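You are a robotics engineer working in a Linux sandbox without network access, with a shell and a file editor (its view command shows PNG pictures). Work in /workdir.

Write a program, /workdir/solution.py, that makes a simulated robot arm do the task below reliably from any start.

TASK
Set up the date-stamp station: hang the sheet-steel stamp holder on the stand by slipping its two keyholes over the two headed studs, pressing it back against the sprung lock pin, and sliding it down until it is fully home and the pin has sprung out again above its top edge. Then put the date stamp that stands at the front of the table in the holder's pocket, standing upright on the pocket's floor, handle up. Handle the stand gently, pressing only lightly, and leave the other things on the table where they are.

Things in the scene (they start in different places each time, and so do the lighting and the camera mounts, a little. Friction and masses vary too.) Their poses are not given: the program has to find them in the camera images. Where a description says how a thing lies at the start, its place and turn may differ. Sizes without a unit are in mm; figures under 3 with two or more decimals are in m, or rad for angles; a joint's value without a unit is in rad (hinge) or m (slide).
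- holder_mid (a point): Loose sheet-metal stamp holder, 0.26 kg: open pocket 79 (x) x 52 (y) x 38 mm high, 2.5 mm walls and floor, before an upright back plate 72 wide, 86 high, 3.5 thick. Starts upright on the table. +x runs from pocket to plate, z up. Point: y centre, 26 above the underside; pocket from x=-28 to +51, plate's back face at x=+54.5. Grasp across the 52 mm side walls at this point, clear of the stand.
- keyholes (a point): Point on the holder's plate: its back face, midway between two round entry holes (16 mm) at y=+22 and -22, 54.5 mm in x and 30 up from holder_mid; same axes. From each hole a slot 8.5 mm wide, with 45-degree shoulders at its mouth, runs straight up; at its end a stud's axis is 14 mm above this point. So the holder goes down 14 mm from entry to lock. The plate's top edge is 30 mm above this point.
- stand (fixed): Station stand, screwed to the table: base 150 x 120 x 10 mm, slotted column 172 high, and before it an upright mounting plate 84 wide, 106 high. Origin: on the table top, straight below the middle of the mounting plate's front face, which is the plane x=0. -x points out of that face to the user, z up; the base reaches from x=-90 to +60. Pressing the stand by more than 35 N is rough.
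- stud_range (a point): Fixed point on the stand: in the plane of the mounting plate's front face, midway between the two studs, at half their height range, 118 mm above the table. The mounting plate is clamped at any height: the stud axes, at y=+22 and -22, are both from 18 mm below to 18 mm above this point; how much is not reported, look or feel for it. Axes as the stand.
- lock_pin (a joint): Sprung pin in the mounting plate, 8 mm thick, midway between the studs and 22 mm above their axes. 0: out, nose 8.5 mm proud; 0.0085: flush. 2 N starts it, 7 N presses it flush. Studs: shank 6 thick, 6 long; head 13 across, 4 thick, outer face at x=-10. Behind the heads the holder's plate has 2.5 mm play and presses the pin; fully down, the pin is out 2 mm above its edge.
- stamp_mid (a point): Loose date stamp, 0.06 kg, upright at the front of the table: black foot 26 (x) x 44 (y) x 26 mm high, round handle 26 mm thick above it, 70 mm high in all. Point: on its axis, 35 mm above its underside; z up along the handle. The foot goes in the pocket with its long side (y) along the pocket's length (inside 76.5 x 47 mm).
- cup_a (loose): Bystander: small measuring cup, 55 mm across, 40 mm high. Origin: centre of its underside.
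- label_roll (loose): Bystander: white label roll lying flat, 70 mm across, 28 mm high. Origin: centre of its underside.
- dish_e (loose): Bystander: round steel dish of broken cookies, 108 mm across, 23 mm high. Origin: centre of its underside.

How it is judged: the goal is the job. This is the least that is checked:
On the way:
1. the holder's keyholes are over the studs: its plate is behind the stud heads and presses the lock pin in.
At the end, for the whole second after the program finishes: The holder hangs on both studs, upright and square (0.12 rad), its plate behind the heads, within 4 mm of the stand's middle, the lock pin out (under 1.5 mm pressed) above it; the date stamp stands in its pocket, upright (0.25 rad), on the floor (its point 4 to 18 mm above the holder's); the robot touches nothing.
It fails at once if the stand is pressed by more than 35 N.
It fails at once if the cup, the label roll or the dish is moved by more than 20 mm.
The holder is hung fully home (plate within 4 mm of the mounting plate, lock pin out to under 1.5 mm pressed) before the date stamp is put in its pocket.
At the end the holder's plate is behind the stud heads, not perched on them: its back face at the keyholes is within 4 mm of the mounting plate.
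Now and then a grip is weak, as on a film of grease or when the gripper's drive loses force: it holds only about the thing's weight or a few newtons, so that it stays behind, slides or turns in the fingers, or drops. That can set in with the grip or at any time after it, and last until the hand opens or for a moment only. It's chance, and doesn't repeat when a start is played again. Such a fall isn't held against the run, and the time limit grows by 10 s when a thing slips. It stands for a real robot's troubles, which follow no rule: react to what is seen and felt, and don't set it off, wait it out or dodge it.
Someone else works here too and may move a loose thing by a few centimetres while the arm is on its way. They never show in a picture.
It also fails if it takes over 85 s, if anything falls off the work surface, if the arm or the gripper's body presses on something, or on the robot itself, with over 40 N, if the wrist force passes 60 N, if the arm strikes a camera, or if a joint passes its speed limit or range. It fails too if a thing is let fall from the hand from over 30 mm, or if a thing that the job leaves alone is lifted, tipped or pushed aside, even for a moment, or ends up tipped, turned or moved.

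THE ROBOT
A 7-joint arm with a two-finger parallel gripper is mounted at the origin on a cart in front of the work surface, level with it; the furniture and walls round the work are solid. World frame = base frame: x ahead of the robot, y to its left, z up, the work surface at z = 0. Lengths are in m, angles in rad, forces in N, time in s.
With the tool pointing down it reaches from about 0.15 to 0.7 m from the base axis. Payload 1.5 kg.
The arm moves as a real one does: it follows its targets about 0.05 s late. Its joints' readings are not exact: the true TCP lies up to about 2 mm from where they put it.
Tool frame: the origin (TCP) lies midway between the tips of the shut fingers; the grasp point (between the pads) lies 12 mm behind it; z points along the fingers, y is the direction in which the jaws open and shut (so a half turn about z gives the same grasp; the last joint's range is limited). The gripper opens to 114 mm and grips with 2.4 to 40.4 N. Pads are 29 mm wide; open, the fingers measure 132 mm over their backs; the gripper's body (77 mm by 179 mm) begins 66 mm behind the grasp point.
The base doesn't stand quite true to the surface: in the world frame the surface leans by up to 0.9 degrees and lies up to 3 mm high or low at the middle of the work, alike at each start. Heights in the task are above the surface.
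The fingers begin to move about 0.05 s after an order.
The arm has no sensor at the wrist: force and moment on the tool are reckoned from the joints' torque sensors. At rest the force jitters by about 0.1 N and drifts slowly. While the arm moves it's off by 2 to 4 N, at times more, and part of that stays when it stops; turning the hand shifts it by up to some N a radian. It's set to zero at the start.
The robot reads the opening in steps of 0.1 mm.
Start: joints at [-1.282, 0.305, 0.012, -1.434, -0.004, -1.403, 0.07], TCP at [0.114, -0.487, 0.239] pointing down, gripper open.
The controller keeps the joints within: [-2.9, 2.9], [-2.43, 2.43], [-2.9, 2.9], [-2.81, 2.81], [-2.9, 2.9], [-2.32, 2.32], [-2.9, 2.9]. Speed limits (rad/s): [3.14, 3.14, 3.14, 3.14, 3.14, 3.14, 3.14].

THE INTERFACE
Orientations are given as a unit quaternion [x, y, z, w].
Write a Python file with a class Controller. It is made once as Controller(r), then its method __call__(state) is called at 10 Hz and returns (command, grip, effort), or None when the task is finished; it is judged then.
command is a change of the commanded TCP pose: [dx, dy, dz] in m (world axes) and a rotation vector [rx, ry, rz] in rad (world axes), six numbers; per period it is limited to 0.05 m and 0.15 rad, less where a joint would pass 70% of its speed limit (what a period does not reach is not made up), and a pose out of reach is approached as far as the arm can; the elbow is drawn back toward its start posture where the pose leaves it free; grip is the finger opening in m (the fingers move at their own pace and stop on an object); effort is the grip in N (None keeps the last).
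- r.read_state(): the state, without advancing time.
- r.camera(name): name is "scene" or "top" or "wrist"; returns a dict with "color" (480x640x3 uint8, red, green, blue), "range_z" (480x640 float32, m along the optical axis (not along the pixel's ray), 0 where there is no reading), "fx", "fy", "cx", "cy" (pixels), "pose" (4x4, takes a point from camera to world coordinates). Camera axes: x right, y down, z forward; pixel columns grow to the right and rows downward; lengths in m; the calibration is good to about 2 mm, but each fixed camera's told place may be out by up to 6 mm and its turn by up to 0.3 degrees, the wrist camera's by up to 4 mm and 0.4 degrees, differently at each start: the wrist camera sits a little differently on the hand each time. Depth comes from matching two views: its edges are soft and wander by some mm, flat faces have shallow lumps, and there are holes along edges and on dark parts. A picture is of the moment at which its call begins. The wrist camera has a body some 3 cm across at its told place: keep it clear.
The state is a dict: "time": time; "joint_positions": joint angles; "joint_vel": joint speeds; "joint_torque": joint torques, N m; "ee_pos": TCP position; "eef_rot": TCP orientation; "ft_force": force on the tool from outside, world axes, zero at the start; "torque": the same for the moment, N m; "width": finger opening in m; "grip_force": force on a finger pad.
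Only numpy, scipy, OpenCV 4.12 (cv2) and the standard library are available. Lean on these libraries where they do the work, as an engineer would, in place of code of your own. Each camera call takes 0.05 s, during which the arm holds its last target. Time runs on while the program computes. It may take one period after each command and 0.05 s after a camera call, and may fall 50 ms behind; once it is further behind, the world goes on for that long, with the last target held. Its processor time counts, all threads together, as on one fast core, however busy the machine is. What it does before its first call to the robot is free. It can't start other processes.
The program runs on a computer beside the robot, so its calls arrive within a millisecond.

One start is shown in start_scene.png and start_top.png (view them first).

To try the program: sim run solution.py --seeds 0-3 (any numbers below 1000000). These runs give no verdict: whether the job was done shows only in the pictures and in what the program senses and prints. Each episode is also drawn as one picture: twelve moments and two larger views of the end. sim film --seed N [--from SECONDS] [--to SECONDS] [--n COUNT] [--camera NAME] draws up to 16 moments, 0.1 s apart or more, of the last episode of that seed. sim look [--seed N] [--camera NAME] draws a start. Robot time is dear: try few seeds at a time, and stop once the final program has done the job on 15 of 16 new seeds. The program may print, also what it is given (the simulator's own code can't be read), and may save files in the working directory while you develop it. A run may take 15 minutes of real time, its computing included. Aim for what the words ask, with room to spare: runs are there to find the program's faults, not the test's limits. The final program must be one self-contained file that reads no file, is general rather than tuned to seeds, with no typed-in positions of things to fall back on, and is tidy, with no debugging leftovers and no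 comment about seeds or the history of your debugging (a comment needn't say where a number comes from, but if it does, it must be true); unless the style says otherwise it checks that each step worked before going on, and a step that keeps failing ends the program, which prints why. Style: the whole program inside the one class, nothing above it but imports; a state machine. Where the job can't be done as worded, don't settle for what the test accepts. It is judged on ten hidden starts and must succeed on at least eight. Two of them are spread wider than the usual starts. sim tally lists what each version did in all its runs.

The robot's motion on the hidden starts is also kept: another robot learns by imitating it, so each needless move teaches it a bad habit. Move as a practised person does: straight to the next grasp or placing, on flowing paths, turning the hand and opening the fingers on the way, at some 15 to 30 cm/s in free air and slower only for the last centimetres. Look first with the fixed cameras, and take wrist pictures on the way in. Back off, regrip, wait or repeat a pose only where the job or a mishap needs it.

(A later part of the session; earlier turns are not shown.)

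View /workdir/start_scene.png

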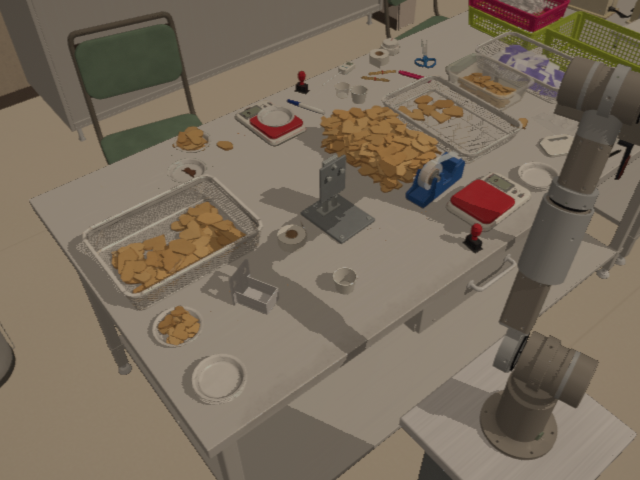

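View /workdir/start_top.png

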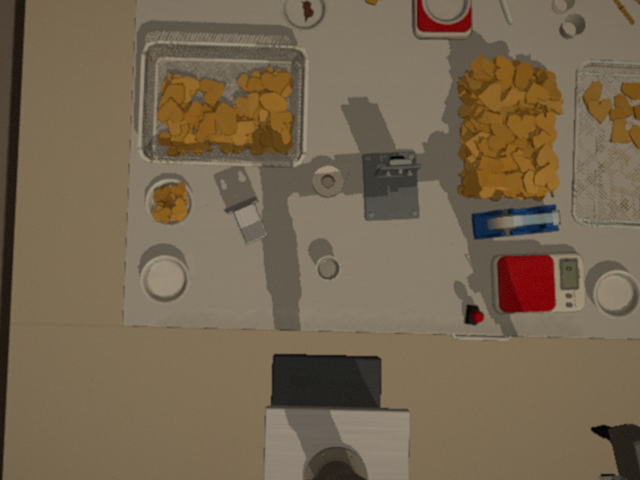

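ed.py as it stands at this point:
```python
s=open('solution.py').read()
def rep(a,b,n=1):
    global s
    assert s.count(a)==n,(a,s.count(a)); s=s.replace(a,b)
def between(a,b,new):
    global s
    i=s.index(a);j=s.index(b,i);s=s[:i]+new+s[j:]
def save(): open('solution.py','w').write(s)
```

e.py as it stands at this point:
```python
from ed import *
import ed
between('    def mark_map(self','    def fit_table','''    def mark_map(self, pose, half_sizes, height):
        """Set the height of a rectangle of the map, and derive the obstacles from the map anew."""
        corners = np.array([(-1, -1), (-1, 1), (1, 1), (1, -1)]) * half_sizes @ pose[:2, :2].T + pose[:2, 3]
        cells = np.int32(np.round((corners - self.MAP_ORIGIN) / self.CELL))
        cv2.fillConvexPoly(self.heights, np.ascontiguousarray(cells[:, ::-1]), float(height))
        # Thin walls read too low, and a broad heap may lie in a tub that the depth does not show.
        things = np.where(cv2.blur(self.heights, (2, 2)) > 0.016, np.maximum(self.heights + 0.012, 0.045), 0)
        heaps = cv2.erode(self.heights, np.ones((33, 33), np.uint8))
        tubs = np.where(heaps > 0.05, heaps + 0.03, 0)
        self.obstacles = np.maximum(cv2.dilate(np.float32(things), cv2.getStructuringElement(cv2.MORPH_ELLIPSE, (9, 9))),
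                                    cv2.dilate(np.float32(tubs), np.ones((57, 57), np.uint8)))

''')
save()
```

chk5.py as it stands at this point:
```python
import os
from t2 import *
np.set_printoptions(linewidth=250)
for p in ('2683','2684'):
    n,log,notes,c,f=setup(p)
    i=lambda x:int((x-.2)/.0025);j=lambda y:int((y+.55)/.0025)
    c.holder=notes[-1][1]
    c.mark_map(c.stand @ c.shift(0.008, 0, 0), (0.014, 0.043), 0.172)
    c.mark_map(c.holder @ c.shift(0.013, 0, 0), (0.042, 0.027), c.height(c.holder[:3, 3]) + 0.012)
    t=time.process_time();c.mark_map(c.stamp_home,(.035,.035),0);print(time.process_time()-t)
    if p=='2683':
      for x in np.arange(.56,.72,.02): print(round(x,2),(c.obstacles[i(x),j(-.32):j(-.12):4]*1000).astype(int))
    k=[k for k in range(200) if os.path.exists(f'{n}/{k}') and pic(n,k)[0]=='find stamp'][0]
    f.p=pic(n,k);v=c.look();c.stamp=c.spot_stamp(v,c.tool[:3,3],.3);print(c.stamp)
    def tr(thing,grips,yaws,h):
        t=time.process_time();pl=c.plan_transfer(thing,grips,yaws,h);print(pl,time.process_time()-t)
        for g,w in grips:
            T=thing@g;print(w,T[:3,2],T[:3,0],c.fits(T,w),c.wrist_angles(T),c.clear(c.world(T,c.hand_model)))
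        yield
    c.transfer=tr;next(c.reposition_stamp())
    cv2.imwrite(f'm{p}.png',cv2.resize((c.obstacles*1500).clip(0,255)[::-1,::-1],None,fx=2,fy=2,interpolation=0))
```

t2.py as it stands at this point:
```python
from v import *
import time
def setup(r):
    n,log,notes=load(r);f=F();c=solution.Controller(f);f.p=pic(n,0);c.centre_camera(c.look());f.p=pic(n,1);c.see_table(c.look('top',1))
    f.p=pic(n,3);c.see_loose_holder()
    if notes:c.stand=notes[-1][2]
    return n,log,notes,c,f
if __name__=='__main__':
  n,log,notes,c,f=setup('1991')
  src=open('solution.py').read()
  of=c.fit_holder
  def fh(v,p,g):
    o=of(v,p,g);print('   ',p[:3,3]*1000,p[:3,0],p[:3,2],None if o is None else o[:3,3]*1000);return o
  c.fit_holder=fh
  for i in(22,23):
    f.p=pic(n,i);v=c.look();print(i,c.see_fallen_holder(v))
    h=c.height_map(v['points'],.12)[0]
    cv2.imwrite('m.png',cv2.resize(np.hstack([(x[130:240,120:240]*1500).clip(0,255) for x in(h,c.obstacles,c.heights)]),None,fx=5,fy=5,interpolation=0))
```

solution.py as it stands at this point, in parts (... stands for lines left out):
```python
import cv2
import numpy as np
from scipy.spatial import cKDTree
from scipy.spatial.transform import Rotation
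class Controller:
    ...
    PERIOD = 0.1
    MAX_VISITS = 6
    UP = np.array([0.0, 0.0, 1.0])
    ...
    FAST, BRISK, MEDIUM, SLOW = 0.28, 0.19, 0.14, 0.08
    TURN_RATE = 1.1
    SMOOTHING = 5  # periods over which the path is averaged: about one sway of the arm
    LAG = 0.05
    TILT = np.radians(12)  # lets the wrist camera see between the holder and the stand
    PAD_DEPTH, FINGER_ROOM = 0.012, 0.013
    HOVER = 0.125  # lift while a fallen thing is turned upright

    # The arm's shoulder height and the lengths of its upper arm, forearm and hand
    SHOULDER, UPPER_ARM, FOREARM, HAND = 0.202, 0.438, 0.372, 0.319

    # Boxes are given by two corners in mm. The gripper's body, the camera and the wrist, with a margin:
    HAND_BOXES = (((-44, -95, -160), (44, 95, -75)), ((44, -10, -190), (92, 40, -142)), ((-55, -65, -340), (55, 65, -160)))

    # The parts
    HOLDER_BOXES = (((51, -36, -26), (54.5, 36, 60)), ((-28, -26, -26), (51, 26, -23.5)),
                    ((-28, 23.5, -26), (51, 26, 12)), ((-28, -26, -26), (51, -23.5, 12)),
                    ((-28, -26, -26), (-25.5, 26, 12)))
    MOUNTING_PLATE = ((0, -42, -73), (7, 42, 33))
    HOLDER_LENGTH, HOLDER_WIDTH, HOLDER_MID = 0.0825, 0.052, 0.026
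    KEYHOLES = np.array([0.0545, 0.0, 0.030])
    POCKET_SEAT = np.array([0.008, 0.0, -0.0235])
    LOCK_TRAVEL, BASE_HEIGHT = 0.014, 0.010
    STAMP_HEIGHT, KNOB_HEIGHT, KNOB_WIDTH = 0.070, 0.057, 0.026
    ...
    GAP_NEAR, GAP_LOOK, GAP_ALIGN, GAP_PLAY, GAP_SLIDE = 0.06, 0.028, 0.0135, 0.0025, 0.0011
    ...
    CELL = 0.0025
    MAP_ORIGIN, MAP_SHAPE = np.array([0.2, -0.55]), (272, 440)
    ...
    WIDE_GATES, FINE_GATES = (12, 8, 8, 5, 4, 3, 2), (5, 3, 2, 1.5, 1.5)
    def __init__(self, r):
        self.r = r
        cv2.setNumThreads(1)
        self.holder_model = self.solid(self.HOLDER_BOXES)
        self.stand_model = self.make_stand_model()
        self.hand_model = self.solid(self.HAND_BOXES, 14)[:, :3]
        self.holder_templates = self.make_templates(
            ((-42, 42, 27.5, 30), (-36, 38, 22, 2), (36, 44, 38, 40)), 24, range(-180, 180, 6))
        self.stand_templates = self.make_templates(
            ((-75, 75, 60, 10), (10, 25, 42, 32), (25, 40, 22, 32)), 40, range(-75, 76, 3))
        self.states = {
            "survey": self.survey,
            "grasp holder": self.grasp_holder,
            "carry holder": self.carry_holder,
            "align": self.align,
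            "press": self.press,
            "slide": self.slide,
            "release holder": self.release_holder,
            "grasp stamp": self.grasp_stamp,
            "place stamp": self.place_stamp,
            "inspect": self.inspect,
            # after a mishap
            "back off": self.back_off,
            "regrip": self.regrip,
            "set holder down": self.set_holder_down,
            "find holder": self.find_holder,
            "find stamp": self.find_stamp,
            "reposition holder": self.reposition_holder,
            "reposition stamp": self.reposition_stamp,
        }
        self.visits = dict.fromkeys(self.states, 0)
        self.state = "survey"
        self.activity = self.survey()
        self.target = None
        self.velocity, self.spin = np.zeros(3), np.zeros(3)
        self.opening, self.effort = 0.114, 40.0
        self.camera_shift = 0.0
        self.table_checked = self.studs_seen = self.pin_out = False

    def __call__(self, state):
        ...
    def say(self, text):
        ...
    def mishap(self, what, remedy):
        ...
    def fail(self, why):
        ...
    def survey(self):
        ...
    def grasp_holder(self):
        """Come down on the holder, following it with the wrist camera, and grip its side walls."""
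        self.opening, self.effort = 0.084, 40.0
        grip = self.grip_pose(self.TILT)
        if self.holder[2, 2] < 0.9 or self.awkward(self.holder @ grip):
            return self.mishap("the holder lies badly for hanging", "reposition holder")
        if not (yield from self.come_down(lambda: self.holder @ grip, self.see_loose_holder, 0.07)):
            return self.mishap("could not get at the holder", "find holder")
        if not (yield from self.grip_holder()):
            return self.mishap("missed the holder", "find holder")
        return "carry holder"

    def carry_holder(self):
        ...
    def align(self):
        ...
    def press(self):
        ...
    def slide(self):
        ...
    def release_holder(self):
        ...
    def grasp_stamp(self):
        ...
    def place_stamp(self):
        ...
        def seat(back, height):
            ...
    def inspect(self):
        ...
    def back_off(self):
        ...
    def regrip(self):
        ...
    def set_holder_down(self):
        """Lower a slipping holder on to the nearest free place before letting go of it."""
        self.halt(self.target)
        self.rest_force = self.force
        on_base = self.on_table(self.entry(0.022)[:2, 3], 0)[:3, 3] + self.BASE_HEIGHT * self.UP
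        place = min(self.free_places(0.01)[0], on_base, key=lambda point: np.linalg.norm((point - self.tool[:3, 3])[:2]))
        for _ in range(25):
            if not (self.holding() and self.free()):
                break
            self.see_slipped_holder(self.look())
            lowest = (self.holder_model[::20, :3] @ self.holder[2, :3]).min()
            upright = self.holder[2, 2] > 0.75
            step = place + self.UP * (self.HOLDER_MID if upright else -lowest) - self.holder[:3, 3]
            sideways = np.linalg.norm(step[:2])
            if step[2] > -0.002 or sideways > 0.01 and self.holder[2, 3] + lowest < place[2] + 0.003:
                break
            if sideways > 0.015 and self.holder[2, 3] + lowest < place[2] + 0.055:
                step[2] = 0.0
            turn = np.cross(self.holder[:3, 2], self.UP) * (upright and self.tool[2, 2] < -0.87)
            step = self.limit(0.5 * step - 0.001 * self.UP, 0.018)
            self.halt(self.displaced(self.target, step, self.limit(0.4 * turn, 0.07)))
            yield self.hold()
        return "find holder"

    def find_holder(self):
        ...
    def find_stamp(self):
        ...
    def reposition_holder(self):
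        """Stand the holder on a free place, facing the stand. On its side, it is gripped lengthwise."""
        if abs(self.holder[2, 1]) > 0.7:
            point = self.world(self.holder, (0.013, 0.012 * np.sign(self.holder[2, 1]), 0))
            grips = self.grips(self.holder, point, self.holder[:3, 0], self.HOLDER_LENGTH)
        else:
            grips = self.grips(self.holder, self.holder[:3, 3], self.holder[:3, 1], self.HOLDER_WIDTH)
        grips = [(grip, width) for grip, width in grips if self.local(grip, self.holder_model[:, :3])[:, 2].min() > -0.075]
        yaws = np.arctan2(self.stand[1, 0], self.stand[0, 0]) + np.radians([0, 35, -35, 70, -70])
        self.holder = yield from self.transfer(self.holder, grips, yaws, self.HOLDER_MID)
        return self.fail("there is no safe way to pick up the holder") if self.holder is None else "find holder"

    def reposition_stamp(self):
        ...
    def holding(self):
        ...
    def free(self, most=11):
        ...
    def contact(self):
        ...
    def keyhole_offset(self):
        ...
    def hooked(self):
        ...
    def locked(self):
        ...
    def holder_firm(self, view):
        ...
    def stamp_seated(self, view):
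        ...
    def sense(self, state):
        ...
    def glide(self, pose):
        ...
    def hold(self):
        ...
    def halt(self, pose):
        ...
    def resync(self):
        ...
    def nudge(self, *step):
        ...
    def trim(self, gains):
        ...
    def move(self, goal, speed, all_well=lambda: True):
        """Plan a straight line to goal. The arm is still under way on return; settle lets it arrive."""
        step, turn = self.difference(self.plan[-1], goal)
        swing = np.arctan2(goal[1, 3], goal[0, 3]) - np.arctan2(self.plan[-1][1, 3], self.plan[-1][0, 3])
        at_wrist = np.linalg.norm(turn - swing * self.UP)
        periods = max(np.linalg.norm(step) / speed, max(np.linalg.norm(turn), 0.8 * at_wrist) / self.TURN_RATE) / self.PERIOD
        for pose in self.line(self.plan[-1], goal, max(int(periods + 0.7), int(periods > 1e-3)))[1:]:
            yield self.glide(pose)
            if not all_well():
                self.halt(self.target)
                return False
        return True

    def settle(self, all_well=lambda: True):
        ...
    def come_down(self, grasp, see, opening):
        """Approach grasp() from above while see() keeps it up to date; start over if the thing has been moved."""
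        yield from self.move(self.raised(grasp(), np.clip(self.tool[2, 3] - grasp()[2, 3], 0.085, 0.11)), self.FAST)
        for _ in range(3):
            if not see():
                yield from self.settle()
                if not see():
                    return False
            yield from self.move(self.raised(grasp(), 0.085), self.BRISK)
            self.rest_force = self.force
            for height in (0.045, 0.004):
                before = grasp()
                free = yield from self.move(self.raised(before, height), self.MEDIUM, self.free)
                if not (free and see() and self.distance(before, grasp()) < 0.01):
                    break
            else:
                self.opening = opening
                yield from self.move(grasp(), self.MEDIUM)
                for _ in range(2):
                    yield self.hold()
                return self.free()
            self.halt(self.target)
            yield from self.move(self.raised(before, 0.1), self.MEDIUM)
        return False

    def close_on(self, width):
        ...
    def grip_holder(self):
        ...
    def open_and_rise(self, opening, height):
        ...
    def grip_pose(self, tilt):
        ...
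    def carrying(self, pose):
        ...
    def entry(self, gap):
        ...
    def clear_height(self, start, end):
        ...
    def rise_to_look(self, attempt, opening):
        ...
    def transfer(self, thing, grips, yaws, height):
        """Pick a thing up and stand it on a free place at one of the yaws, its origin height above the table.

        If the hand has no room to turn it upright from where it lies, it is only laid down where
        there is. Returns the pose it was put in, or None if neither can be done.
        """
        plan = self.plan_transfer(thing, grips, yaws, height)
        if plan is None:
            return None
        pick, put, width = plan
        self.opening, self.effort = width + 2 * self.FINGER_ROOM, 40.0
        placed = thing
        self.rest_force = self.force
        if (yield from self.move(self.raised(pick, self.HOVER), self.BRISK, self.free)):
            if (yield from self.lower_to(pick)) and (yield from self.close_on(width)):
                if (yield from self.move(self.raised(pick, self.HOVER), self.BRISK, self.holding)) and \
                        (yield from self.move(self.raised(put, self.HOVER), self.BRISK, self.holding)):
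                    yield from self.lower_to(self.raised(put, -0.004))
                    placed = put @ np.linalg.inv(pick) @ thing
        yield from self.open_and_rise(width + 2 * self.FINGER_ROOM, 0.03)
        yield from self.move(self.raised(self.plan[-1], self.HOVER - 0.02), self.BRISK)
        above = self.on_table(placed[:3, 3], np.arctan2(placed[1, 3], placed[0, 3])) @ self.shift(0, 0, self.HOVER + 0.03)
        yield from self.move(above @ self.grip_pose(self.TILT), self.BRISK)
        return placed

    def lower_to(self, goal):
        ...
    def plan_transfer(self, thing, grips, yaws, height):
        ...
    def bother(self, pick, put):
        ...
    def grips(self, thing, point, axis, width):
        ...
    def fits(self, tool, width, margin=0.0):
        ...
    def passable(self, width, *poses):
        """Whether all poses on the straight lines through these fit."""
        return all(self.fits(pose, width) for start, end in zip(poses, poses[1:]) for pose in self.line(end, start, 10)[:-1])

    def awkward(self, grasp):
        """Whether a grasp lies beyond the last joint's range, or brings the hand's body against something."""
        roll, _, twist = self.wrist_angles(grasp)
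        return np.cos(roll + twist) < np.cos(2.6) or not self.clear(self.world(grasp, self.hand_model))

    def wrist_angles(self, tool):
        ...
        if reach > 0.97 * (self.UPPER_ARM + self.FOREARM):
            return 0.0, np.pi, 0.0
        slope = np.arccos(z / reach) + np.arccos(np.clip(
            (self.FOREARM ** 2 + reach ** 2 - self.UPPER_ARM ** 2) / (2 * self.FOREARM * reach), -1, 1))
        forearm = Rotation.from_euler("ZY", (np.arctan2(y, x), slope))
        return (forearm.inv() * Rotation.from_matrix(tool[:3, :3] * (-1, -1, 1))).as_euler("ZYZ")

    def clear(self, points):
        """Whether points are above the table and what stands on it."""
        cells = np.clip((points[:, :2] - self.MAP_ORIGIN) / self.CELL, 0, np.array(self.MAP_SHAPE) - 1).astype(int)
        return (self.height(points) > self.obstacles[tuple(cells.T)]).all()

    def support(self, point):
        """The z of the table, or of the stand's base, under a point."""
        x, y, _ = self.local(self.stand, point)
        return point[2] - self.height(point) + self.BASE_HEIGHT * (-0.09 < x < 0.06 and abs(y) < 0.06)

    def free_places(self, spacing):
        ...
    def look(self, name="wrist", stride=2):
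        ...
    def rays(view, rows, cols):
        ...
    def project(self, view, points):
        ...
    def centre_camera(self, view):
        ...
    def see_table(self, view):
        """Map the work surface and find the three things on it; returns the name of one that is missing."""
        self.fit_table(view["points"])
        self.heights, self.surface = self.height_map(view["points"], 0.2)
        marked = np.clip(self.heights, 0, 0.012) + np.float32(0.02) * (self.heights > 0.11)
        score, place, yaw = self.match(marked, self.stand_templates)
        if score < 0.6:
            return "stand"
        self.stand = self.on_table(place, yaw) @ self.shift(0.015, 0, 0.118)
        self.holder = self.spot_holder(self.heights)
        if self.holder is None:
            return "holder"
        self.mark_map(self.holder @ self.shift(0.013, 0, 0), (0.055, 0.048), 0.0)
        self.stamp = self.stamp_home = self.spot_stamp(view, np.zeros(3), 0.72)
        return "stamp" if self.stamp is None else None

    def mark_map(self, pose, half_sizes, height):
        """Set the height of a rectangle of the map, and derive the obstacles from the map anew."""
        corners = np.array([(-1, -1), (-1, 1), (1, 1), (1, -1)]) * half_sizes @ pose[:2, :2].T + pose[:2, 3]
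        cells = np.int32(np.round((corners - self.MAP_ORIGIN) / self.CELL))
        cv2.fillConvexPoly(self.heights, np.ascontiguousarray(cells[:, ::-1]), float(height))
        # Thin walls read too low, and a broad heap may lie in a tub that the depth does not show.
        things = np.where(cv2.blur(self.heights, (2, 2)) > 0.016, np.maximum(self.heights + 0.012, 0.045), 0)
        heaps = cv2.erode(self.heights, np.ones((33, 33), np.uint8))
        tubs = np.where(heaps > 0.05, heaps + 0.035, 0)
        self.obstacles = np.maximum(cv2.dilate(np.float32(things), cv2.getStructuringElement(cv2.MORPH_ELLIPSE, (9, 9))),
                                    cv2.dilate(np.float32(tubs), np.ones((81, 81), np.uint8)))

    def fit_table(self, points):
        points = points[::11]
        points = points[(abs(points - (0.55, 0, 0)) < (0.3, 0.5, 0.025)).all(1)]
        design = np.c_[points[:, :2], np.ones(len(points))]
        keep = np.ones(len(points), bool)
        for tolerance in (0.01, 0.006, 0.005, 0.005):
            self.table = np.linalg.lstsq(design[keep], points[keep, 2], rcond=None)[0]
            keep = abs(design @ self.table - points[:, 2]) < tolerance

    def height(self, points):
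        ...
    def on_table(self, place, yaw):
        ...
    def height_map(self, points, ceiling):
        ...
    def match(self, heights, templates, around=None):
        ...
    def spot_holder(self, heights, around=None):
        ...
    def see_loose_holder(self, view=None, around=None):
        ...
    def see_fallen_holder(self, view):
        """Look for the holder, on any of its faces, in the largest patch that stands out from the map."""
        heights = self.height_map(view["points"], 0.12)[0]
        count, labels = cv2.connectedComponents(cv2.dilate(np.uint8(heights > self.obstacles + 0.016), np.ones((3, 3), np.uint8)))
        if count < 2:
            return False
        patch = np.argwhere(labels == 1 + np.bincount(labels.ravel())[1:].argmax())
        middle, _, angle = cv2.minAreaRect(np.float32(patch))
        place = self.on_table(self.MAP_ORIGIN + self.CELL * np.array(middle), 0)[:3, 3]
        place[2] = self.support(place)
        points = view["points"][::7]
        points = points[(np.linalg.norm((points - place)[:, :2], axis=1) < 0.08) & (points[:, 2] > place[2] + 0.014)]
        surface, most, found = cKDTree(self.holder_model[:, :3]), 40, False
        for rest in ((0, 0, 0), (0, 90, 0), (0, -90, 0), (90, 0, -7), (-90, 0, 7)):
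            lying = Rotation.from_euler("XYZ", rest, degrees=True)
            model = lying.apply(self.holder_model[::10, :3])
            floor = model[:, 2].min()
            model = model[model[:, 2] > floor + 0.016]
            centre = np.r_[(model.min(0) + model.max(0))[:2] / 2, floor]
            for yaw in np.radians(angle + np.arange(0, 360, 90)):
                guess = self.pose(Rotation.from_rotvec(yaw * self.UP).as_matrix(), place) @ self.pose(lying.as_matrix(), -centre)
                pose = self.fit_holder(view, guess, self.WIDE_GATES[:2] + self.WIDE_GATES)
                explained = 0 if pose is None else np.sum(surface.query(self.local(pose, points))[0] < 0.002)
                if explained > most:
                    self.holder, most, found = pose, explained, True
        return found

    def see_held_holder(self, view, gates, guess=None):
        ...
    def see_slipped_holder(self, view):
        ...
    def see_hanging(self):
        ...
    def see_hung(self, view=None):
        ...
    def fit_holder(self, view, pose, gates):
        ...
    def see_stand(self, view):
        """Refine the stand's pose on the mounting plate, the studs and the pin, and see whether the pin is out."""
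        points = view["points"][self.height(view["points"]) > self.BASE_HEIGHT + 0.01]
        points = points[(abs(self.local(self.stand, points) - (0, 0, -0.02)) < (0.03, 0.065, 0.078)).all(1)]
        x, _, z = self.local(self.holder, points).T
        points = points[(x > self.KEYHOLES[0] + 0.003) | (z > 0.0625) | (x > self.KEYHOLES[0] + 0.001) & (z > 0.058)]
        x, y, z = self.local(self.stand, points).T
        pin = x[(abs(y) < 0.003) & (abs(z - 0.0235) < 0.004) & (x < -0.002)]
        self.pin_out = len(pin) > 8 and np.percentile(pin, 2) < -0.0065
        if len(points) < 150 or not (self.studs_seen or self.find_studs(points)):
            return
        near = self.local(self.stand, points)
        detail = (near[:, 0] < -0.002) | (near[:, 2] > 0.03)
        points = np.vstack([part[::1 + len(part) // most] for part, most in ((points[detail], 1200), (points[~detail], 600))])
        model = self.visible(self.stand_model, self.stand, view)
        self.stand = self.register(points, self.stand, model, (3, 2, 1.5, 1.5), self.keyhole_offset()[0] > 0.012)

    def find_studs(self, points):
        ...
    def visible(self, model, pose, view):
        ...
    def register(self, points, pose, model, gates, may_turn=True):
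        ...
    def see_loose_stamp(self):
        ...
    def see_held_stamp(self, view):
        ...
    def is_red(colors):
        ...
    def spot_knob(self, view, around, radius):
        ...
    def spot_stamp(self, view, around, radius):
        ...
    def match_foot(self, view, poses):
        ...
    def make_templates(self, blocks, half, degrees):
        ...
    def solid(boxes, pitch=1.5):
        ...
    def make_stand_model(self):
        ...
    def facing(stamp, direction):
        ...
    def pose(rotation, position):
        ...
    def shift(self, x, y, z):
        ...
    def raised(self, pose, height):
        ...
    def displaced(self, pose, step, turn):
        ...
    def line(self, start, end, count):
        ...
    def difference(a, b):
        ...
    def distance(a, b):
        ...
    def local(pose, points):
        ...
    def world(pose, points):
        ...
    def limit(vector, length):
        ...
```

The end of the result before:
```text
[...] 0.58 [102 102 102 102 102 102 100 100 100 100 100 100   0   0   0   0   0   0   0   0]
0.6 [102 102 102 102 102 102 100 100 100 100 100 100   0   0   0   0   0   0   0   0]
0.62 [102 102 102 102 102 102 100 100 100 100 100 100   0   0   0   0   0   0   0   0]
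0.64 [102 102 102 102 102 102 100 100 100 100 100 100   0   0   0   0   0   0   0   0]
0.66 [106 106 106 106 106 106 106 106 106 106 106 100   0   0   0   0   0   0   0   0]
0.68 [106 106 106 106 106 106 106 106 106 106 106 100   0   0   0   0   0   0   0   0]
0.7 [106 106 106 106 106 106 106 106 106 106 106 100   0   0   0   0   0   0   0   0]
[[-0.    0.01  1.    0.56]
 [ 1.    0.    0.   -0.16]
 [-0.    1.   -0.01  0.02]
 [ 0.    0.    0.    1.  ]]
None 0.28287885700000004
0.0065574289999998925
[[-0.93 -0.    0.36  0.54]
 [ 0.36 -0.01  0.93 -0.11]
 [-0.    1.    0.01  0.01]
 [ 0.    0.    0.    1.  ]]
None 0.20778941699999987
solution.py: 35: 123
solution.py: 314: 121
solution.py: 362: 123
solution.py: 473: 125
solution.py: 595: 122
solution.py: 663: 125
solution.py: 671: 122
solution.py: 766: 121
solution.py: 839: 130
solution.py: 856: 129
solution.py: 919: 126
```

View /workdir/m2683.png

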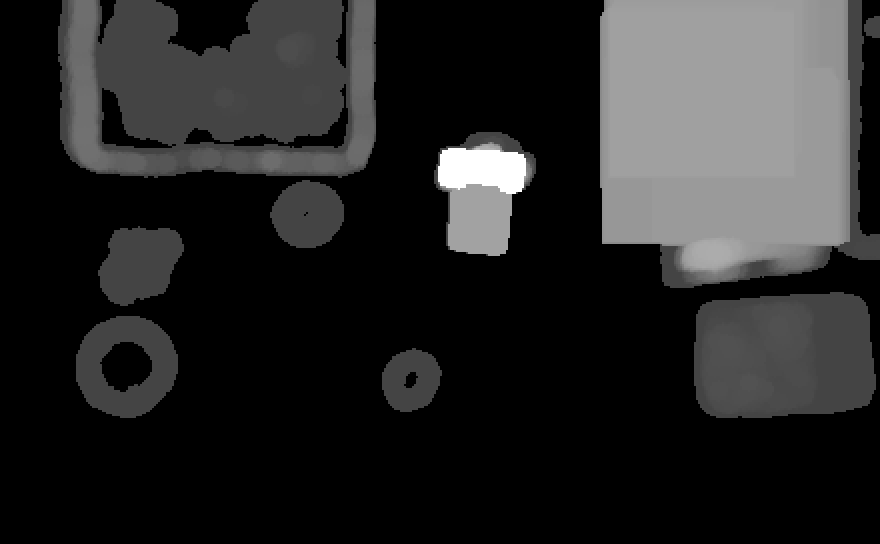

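```bash
cd /workdir && cat > e.py <<'E'
from ed import *
between('        # Thin walls read too low, and','    def fit_table','''        # Thin walls read too low in the map.
        solid = np.where(cv2.blur(self.heights, (2, 2)) > 0.016, np.maximum(self.heights + 0.012, 0.045), 0)
        self.obstacles = cv2.dilate(np.float32(solid), cv2.getStructuringElement(cv2.MORPH_ELLIPSE, (9, 9)))

''')
rep('''        marked = np.clip(''','''        # A broad heap may lie in a tub that the depth does not show.
        heaps = cv2.erode(self.heights, np.ones((33, 33), np.uint8))
        self.tubs = cv2.dilate(np.float32(np.where(heaps > 0.05, heaps + 0.035, 0)), np.ones((81, 81), np.uint8))
        marked = np.clip(''')
between('    def clear(self','    def support','''    def clear(self, points, wary=True):
        """Whether points are above the table and what stands on it; if wary, above what may be there too."""
        cells = np.clip((points[:, :2] - self.MAP_ORIGIN) / self.CELL, 0, np.array(self.MAP_SHAPE) - 1).astype(int)
        cells = tuple(cells.T)
        return (self.height(points) > np.maximum(self.obstacles[cells], wary * self.tubs[cells])).all()

''')
rep("not self.clear(self.world(grasp, self.hand_model))","not self.clear(self.world(grasp, self.hand_model), self.blocked)")
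rep("self.table_checked = self.studs_seen = self.pin_out = False","self.table_checked = self.studs_seen = self.pin_out = self.blocked = False")
rep('''                if not (free and see() and''','''                self.blocked |= not free
                if not (free and see() and''')
rep('''                return self.free()
            self.halt''','''                self.blocked |= not self.free()
                return self.free()
            self.halt''')
# long lines
rep('''    HAND_BOXES = (((-44, -95, -160), (44, 95, -75)), ((44, -10, -190), (92, 40, -142)), ((-55, -65, -340), (55, 65, -160)))''',
'''    HAND_BOXES = (((-44, -95, -160), (44, 95, -75)), ((44, -10, -190), (92, 40, -142)),
                  ((-55, -65, -340), (55, 65, -160)))''')
rep('''        place = min(self.free_places(0.01)[0], on_base, key=lambda point: np.linalg.norm((point - self.tool[:3, 3])[:2]))''',
'''        place = min(self.free_places(0.01)[0], on_base, key=lambda point: np.linalg.norm(point[:2] - self.tool[:2, 3]))''')
rep('''        grips = [(grip, width) for grip, width in grips if self.local(grip, self.holder_model[:, :3])[:, 2].min() > -0.075]''',
'''        grips = [(grip, width) for grip, width in grips
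                 if self.local(grip, self.holder_model[:, :3])[:, 2].min() > -0.075]''')
rep('''        periods = max(np.linalg.norm(step) / speed, max(np.linalg.norm(turn), 0.8 * at_wrist) / self.TURN_RATE) / self.PERIOD''',
'''        turning = max(np.linalg.norm(turn), 0.8 * at_wrist)
        periods = max(np.linalg.norm(step) / speed, turning / self.TURN_RATE) / self.PERIOD''')
rep('''        above = self.on_table(placed[:3, 3], np.arctan2(placed[1, 3], placed[0, 3])) @ self.shift(0, 0, self.HOVER + 0.03)
''','''        bearing = np.arctan2(placed[1, 3], placed[0, 3])
        above = self.raised(self.on_table(placed[:3, 3], bearing), self.HOVER + 0.03)
''')
rep('''        return all(self.fits(pose, width) for start, end in zip(poses, poses[1:]) for pose in self.line(end, start, 10)[:-1])''',
'''        return all(self.fits(pose, width)
                   for start, end in zip(poses, poses[1:]) for pose in self.line(end, start, 10)[:-1])''')
rep('''        count, labels = cv2.connectedComponents(cv2.dilate(np.uint8(heights > self.obstacles + 0.016), np.ones((3, 3), np.uint8)))''',
'''        new = cv2.dilate(np.uint8(heights > self.obstacles + 0.016), np.ones((3, 3), np.uint8))
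        count, labels = cv2.connectedComponents(new)''')
rep('''                guess = self.pose(Rotation.from_rotvec(yaw * self.UP).as_matrix(), place) @ self.pose(lying.as_matrix(), -centre)''',
'''                turned = self.pose(Rotation.from_rotvec(yaw * self.UP).as_matrix(), place)
                guess = turned @ self.pose(lying.as_matrix(), -centre)''')
rep('''        points = np.vstack([part[::1 + len(part) // most] for part, most in ((points[detail], 1200), (points[~detail], 600))])''',
'''        parts = (points[detail], 1200), (points[~detail], 600)
        points = np.vstack([part[::1 + len(part) // most] for part, most in parts])''')
save()
E
python3 e.py; awk 'length>120{print FILENAME": "FNR": "length}' solution.py; grep -n "/ 0.25\|Obstacles" solution.py; OMP_NUM_THREADS=1 python3 chk5.py 2>&1 | grep None
python3 - <<'E'
import re
s=open('/workdir/solution.py').read()
for n in set(re.findall(r'\b[A-Z][A-Z_]{2,}\b',s))|set(re.findall(r'def (\w+)',s)):
    if len(re.findall(r'\b'+n+r'\b',s))<2: print(n)
E
sim run solution.py --seeds 100-103
```

```text
solution.py: 678: 122
155:        stages = 1 + int(self.distance(start, near) / 0.25)
None 0.278422661
None 0.300876621
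MORPH_GRADIENT
__init__
__call__
INTER_AREA
TM_CCORR
XYZ
MORPH_ELLIPSE
seed 100: ran (18.21 s, 0.16 s of it while the program computed)
  peaks (forces smoothed over 0.04 s; joint_speed as a share of its limit): {'wrist_N': 8.25, 'joint_speed': 0.5}
  printed:
    [  9.9 s] the holder hangs, locked
    [ 16.9 s] done: the stamp stands in the locked holder
seed 101: ran (16.05 s, 0.35 s of it while the program computed)
  peaks (forces smoothed over 0.04 s; joint_speed as a share of its limit): {'wrist_N': 8.53, 'joint_speed': 0.53}
  printed:
    [  8.3 s] the holder hangs, locked
    [ 14.7 s] done: the stamp stands in the locked holder
seed 102: ran (15.58 s, 0.23 s of it while the program computed)
  peaks (forces smoothed over 0.04 s; joint_speed as a share of its limit): {'wrist_N': 8.45, 'joint_speed': 0.59}; upsets: ['stamp_holder was moved 26 mm at 1.4 s']
  printed:
    [  8.0 s] the holder hangs, locked
    [ 14.2 s] done: the stamp stands in the locked holder
seed 103: ran (17.64 s, 0.29 s of it while the program computed)
  peaks (forces smoothed over 0.04 s; joint_speed as a share of its limit): {'wrist_N': 8.65, 'joint_speed': 0.39}; upsets: ['stamp_holder was moved 18 mm at 2.5 s']
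  printed:
    [  9.4 s] the holder hangs, locked
    [ 16.3 s] done: the stamp stands in the locked holder
seed 100 drawn, picture: /workdir/pics/film_57_100.png
seed 101 drawn, picture: /workdir/pics/film_57_101.png
seed 102 drawn, picture: /workdir/pics/film_57_102.png
seed 103 drawn, picture: /workdir/pics/film_57_103.png
4 run
```

View /workdir/pics/film_57_100.png

```bash
cd /workdir && sim run solution.py --seeds 104-109 | sed 's/(forces smoothed.*limit)//'
```

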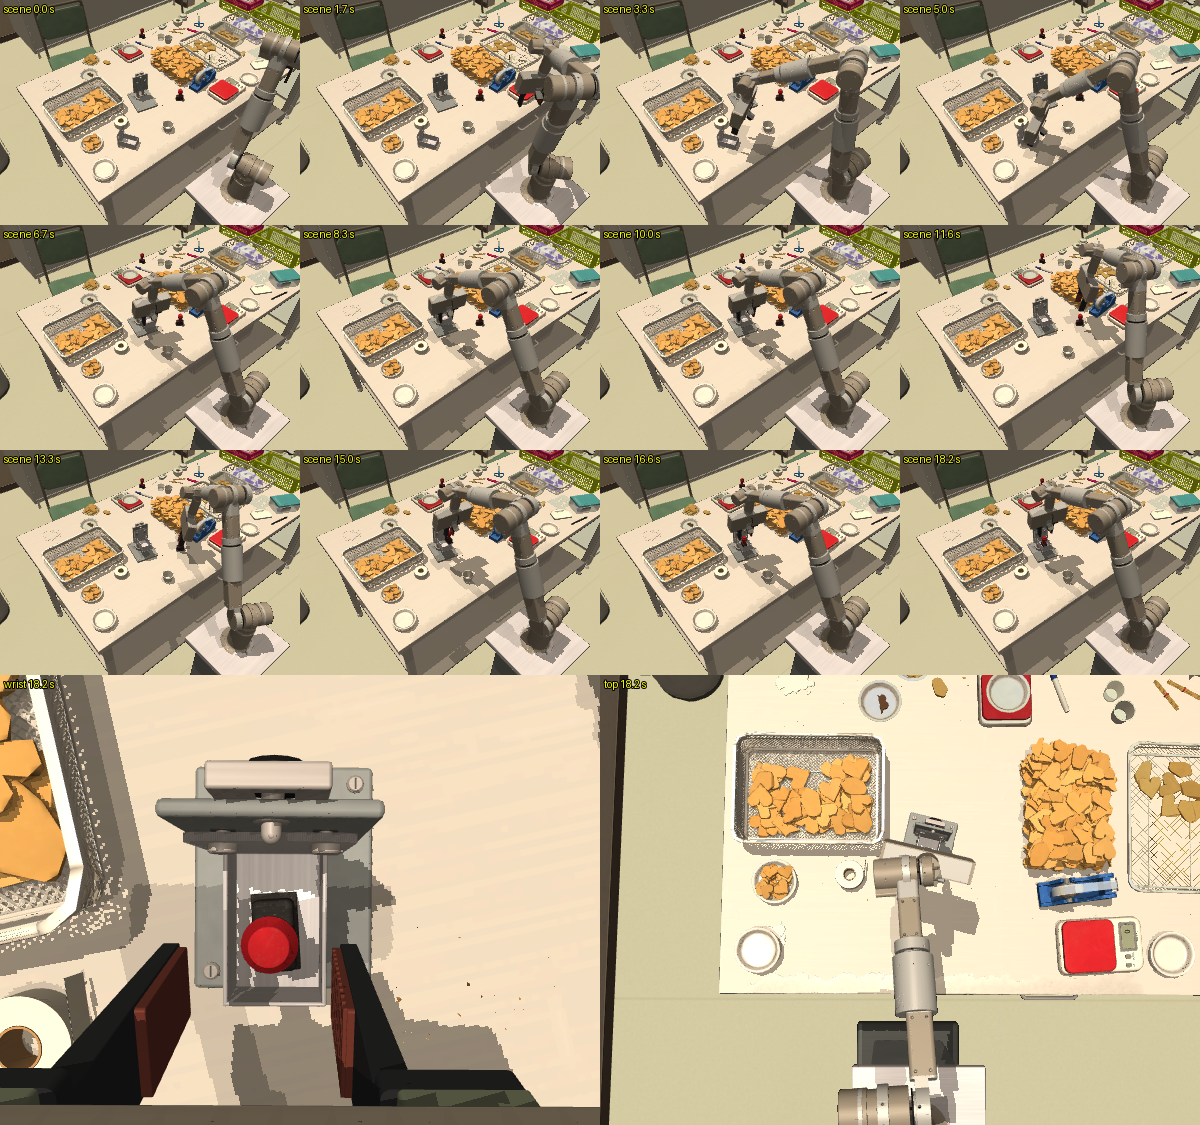

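```text
seed 104: ran (17.24 s, 0.44 s of it while the program computed)
  peaks : {'wrist_N': 9.02, 'joint_speed': 0.41}
  printed:
    [ 10.1 s] the holder hangs, locked
    [ 15.9 s] done: the stamp stands in the locked holder
seed 105: ran (16.41 s, 0.16 s of it while the program computed)
  peaks : {'wrist_N': 9.03, 'joint_speed': 0.46}; upsets: ['stamp_holder was moved 29 mm at 1.6 s']
  printed:
    [  7.8 s] the holder hangs, locked
    [ 15.1 s] done: the stamp stands in the locked holder
seed 106: ran (16.59 s, 0.19 s of it while the program computed)
  peaks : {'wrist_N': 8.47, 'joint_speed': 0.52}
  printed:
    [  9.0 s] the holder hangs, locked
    [ 15.2 s] done: the stamp stands in the locked holder
seed 107: ran (16.94 s, 0.49 s of it while the program computed)
  peaks : {'wrist_N': 12.08, 'joint_speed': 0.57}
  printed:
    [  8.7 s] the holder hangs, locked
    [ 15.6 s] done: the stamp stands in the locked holder
seed 108: ran (19.77 s, 0.28 s of it while the program computed)
  peaks : {'wrist_N': 9.74, 'joint_speed': 0.72}; upsets: ['stamp_holder was moved 27 mm at 1.7 s']
  printed:
    [  8.8 s] the holder hangs, locked
    [ 12.4 s] the stamp slipped out: find stamp
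    [ 18.4 s] done: the stamp stands in the locked holder
seed 109: ran (20.59 s, 0.14 s of it while the program computed)
  peaks : {'wrist_N': 9.42, 'joint_speed': 0.37}
  printed:
    [  4.7 s] the holder slips: set holder down
    [ 13.1 s] the holder hangs, locked
    [ 19.2 s] done: the stamp stands in the locked holder
seed 104 drawn, picture: /workdir/pics/film_63_104.png
seed 105 drawn, picture: /workdir/pics/film_63_105.png
seed 106 drawn, picture: /workdir/pics/film_63_106.png
seed 107 drawn, picture: /workdir/pics/film_63_107.png
seed 108 drawn, picture: /workdir/pics/film_63_108.png
seed 109 drawn, picture: /workdir/pics/film_63_109.png
6 run
```

```bash
cd /workdir && sim film --seed 108 --from 10.8 --to 15.3 --n 16 --camera wrist; sim film --seed 109 --from 3.4 --to 7.9 --n 16 --camera wrist
```

```bash
cd /workdir && sim run solution.py --seeds 110-115 | sed 's/(forces smoothed.*limit)//'
```

```text
picture: /workdir/pics/part_15_108.png
picture: /workdir/pics/part_16_109.png
```

```text
seed 110: ran (18.51 s, 0.16 s of it while the program computed)
  peaks : {'wrist_N': 9.21, 'joint_speed': 0.51}
  printed:
    [ 10.2 s] the holder hangs, locked
    [ 17.2 s] done: the stamp stands in the locked holder
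seed 111: ran (16.4 s, 0.3 s of it while the program computed)
  peaks : {'wrist_N': 8.41, 'joint_speed': 0.36}
  printed:
    [  9.9 s] the holder hangs, locked
    [ 15.1 s] done: the stamp stands in the locked holder
seed 112: ran (17.97 s, 0.22 s of it while the program computed)
  peaks : {'wrist_N': 8.82, 'joint_speed': 0.33}
  printed:
    [  9.6 s] the holder hangs, locked
    [ 16.6 s] done: the stamp stands in the locked holder
seed 113: ran (17.83 s, 0.13 s of it while the program computed)
  peaks : {'wrist_N': 9.52, 'joint_speed': 0.52}
  printed:
    [  8.7 s] the holder hangs, locked
    [ 16.5 s] done: the stamp stands in the locked holder
seed 114: ran (16.41 s, 0.16 s of it while the program computed)
  peaks : {'wrist_N': 12.83, 'joint_speed': 0.4}
  printed:
    [ 10.1 s] the holder hangs, locked
    [ 15.1 s] done: the stamp stands in the locked holder
seed 115: ran (15.35 s, 0.15 s of it while the program computed)
  peaks : {'wrist_N': 9.57, 'joint_speed': 0.49}
  printed:
    [  7.8 s] the holder hangs, locked
    [ 14.0 s] done: the stamp stands in the locked holder
seed 110 drawn, picture: /workdir/pics/film_69_110.png
seed 111 drawn, picture: /workdir/pics/film_69_111.png
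seed 112 drawn, picture: /workdir/pics/film_69_112.png
seed 113 drawn, picture: /workdir/pics/film_69_113.png
seed 114 drawn, picture: /workdir/pics/film_69_114.png
seed 115 drawn, picture: /workdir/pics/film_69_115.png
6 run
```

View /workdir/pics/part_15_108.png

View /workdir/pics/part_16_109.png

```bash
cd /workdir && python3 - <<'E'
import cv2,glob,numpy as np
t=[]
for s in range(100,116):
    im=cv2.imread(glob.glob(f'pics/film_*_{s}.png')[0])[700:1060,90:450].copy()
    cv2.putText(im,str(s),(5,25),0,.8,(255,0,0),2);t.append(im)
cv2.imwrite('m.png',np.vstack([np.hstack(t[i:i+4]) for i in range(0,16,4)]))
E
sim tally | tail -4
```

View /workdir/m.png

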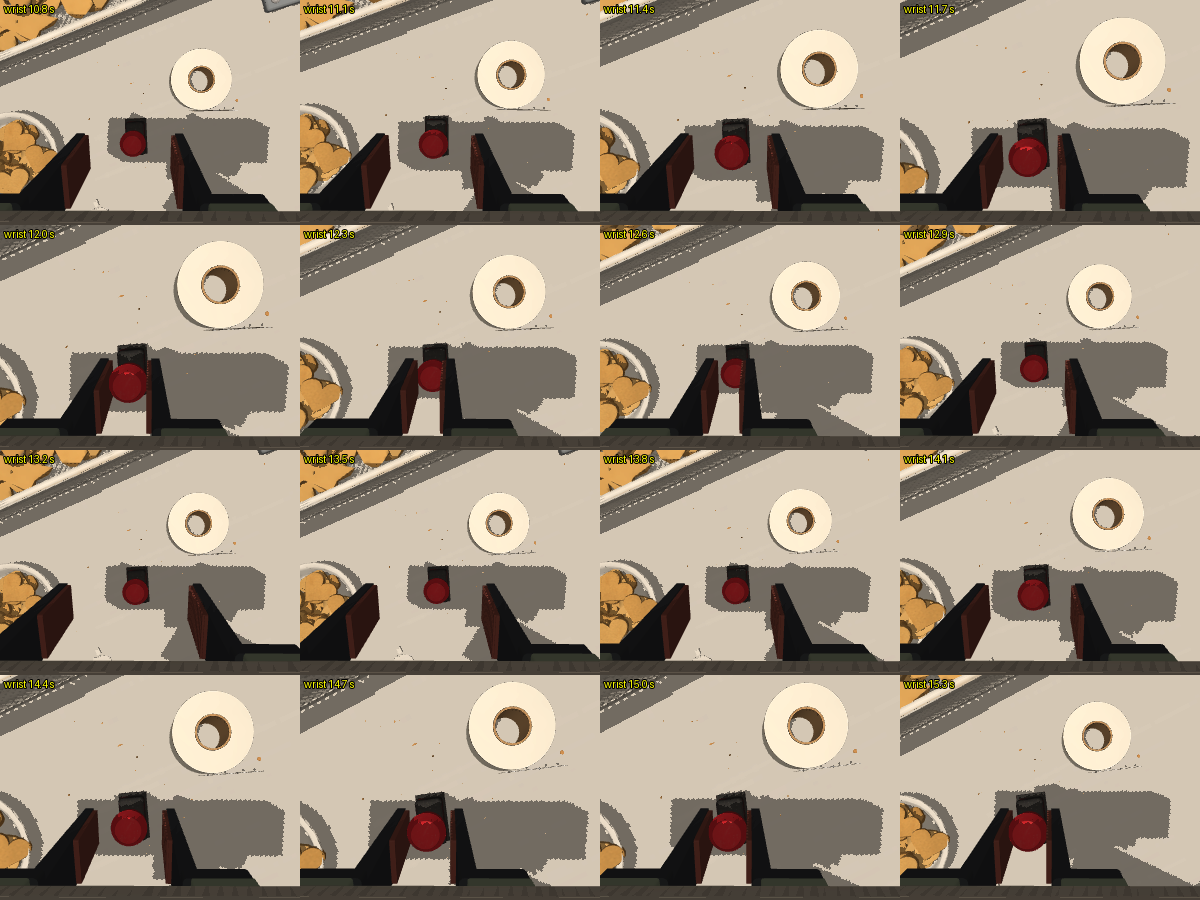

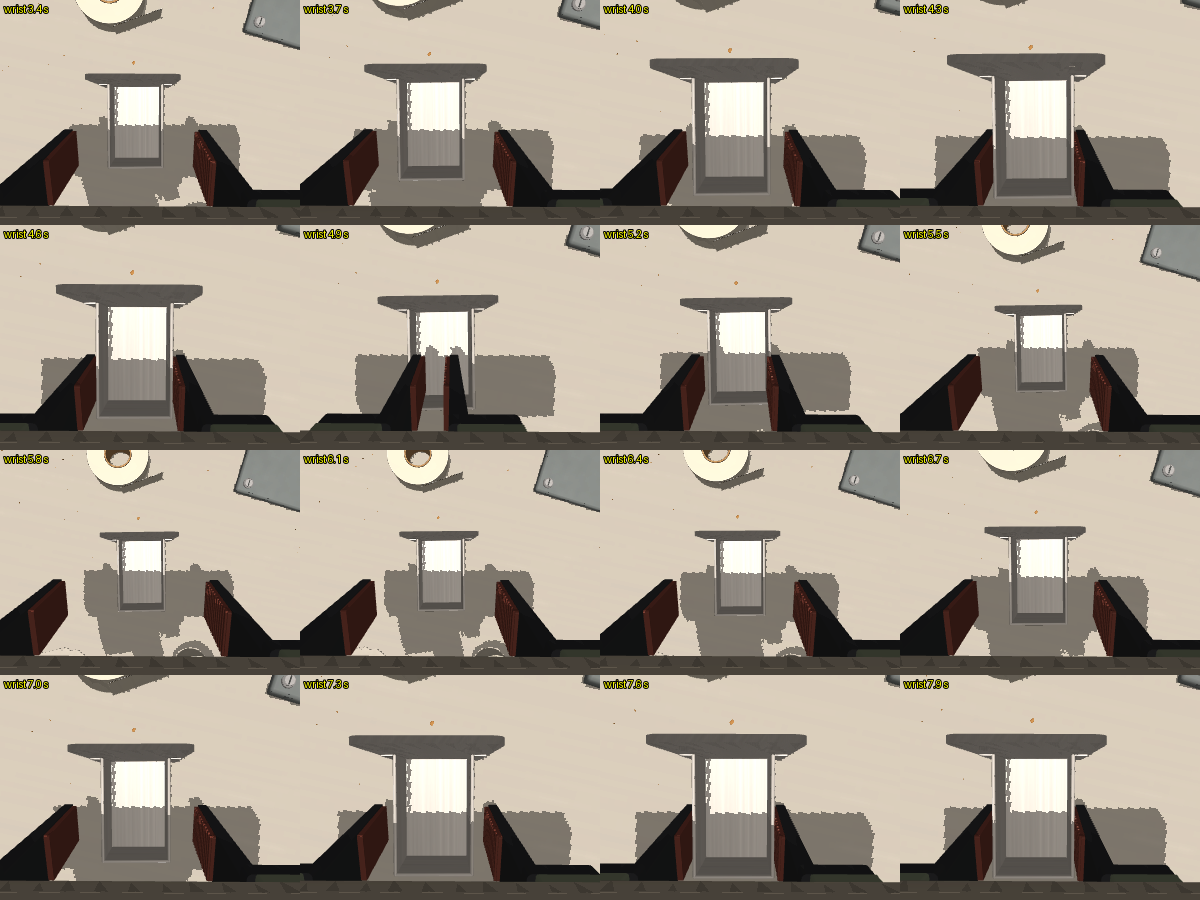

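```text
version 13, dev.py: 2 runs, on seeds 9,15; peak wrist force 10 N, highest fall 0 mm, largest shift of a thing to be left alone 32 mm
version 14, dev.py: 2 runs, on seeds 11,17; peak wrist force 12 N, highest fall 88 mm, largest shift of a thing to be left alone 0 mm
version 15, dev.py: 2 runs, on seeds 12-13; peak wrist force 22 N, highest fall 19 mm, largest shift of a thing to be left alone 0 mm
version 16, solution.py as it stands: 16 runs, on seeds 100-115; peak wrist force 13 N, highest fall 0 mm, largest shift of a thing to be left alone 0 mm
```

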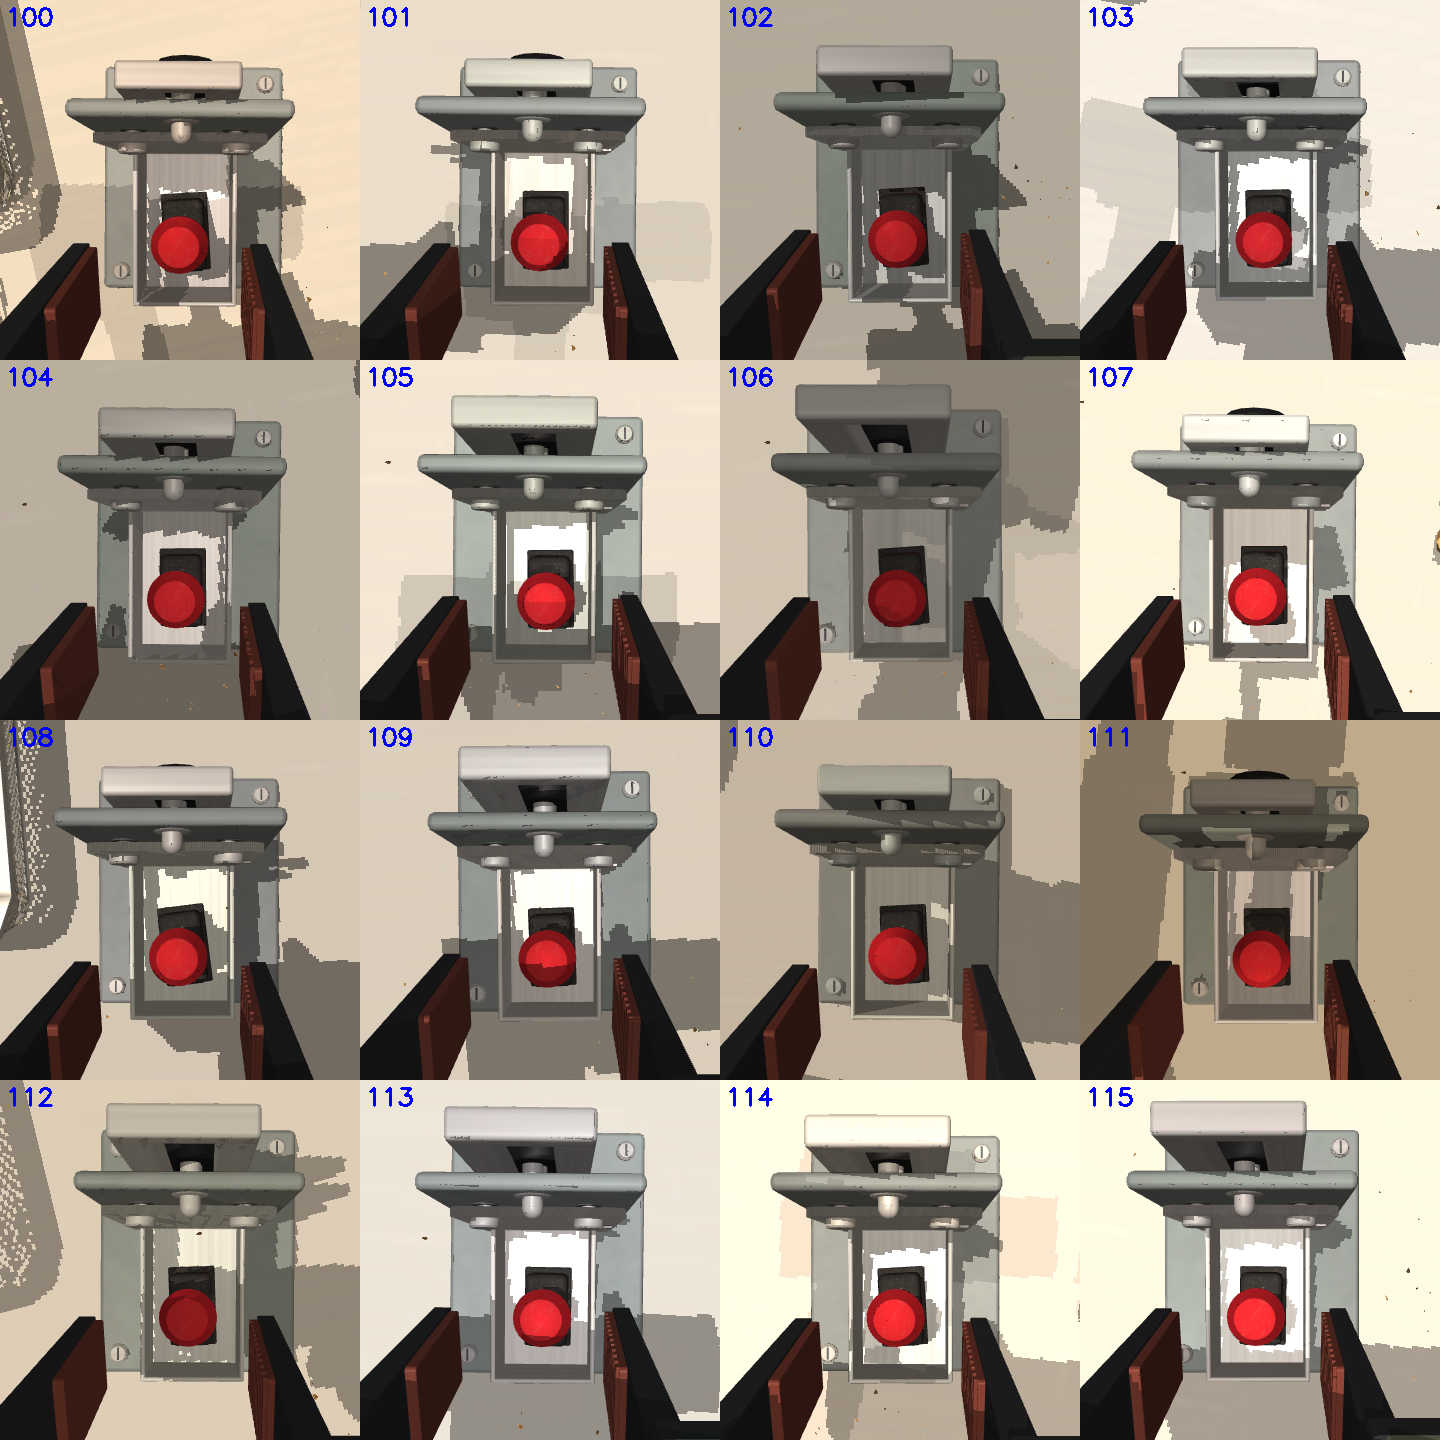

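```bash
cd /workdir && cat > chk7.py <<'E'
import os
from t2 import *
for p in ('2728','2729'):
    n,log,notes,c,f=setup(p)
    k=[k for k in range(200) if os.path.exists(f'{n}/{k}') and pic(n,k)[0]=='find holder'][0]
    f.p=pic(n,k);v=c.look();print(p,c.see_fallen_holder(v),'holder z axis',c.holder[:3,2],'y axis',c.holder[:3,1])
    c.resync();g=c.reposition_holder();steps=0
    try:
        while True:
            next(g);steps+=1;c.tool=c.target
            if c.opening==0:c.width,c.grip_force=c.held_width,40
    except StopIteration as e: print('  ->',e.value,steps)
E
OMP_NUM_THREADS=1 python3 chk7.py; head -8 solution.py; grep -n -i -E "seed|debug|todo|open\(" solution.py; grep -c -E "^[a-zA-Z]" solution.py; sim tally | tail -1
```

```text
2728 True holder z axis [ 0.86 -0.47  0.22] y axis [ 0.48  0.88 -0.01]
  -> find holder 72
2729 True holder z axis [-0.43 -0.9   0.01] y axis [ 0.9  -0.43 -0.01]
  -> find holder 92
import cv2
import numpy as np
from scipy.spatial import cKDTree
from scipy.spatial.transform import Rotation


class Controller:
    """Hangs the stamp holder on the stand, then stands the date stamp in its pocket.
5
version 16, solution.py as it stands: 16 runs, on seeds 100-115; peak wrist force 13 N, highest fall 0 mm, largest shift of a thing to be left alone 0 mm
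```

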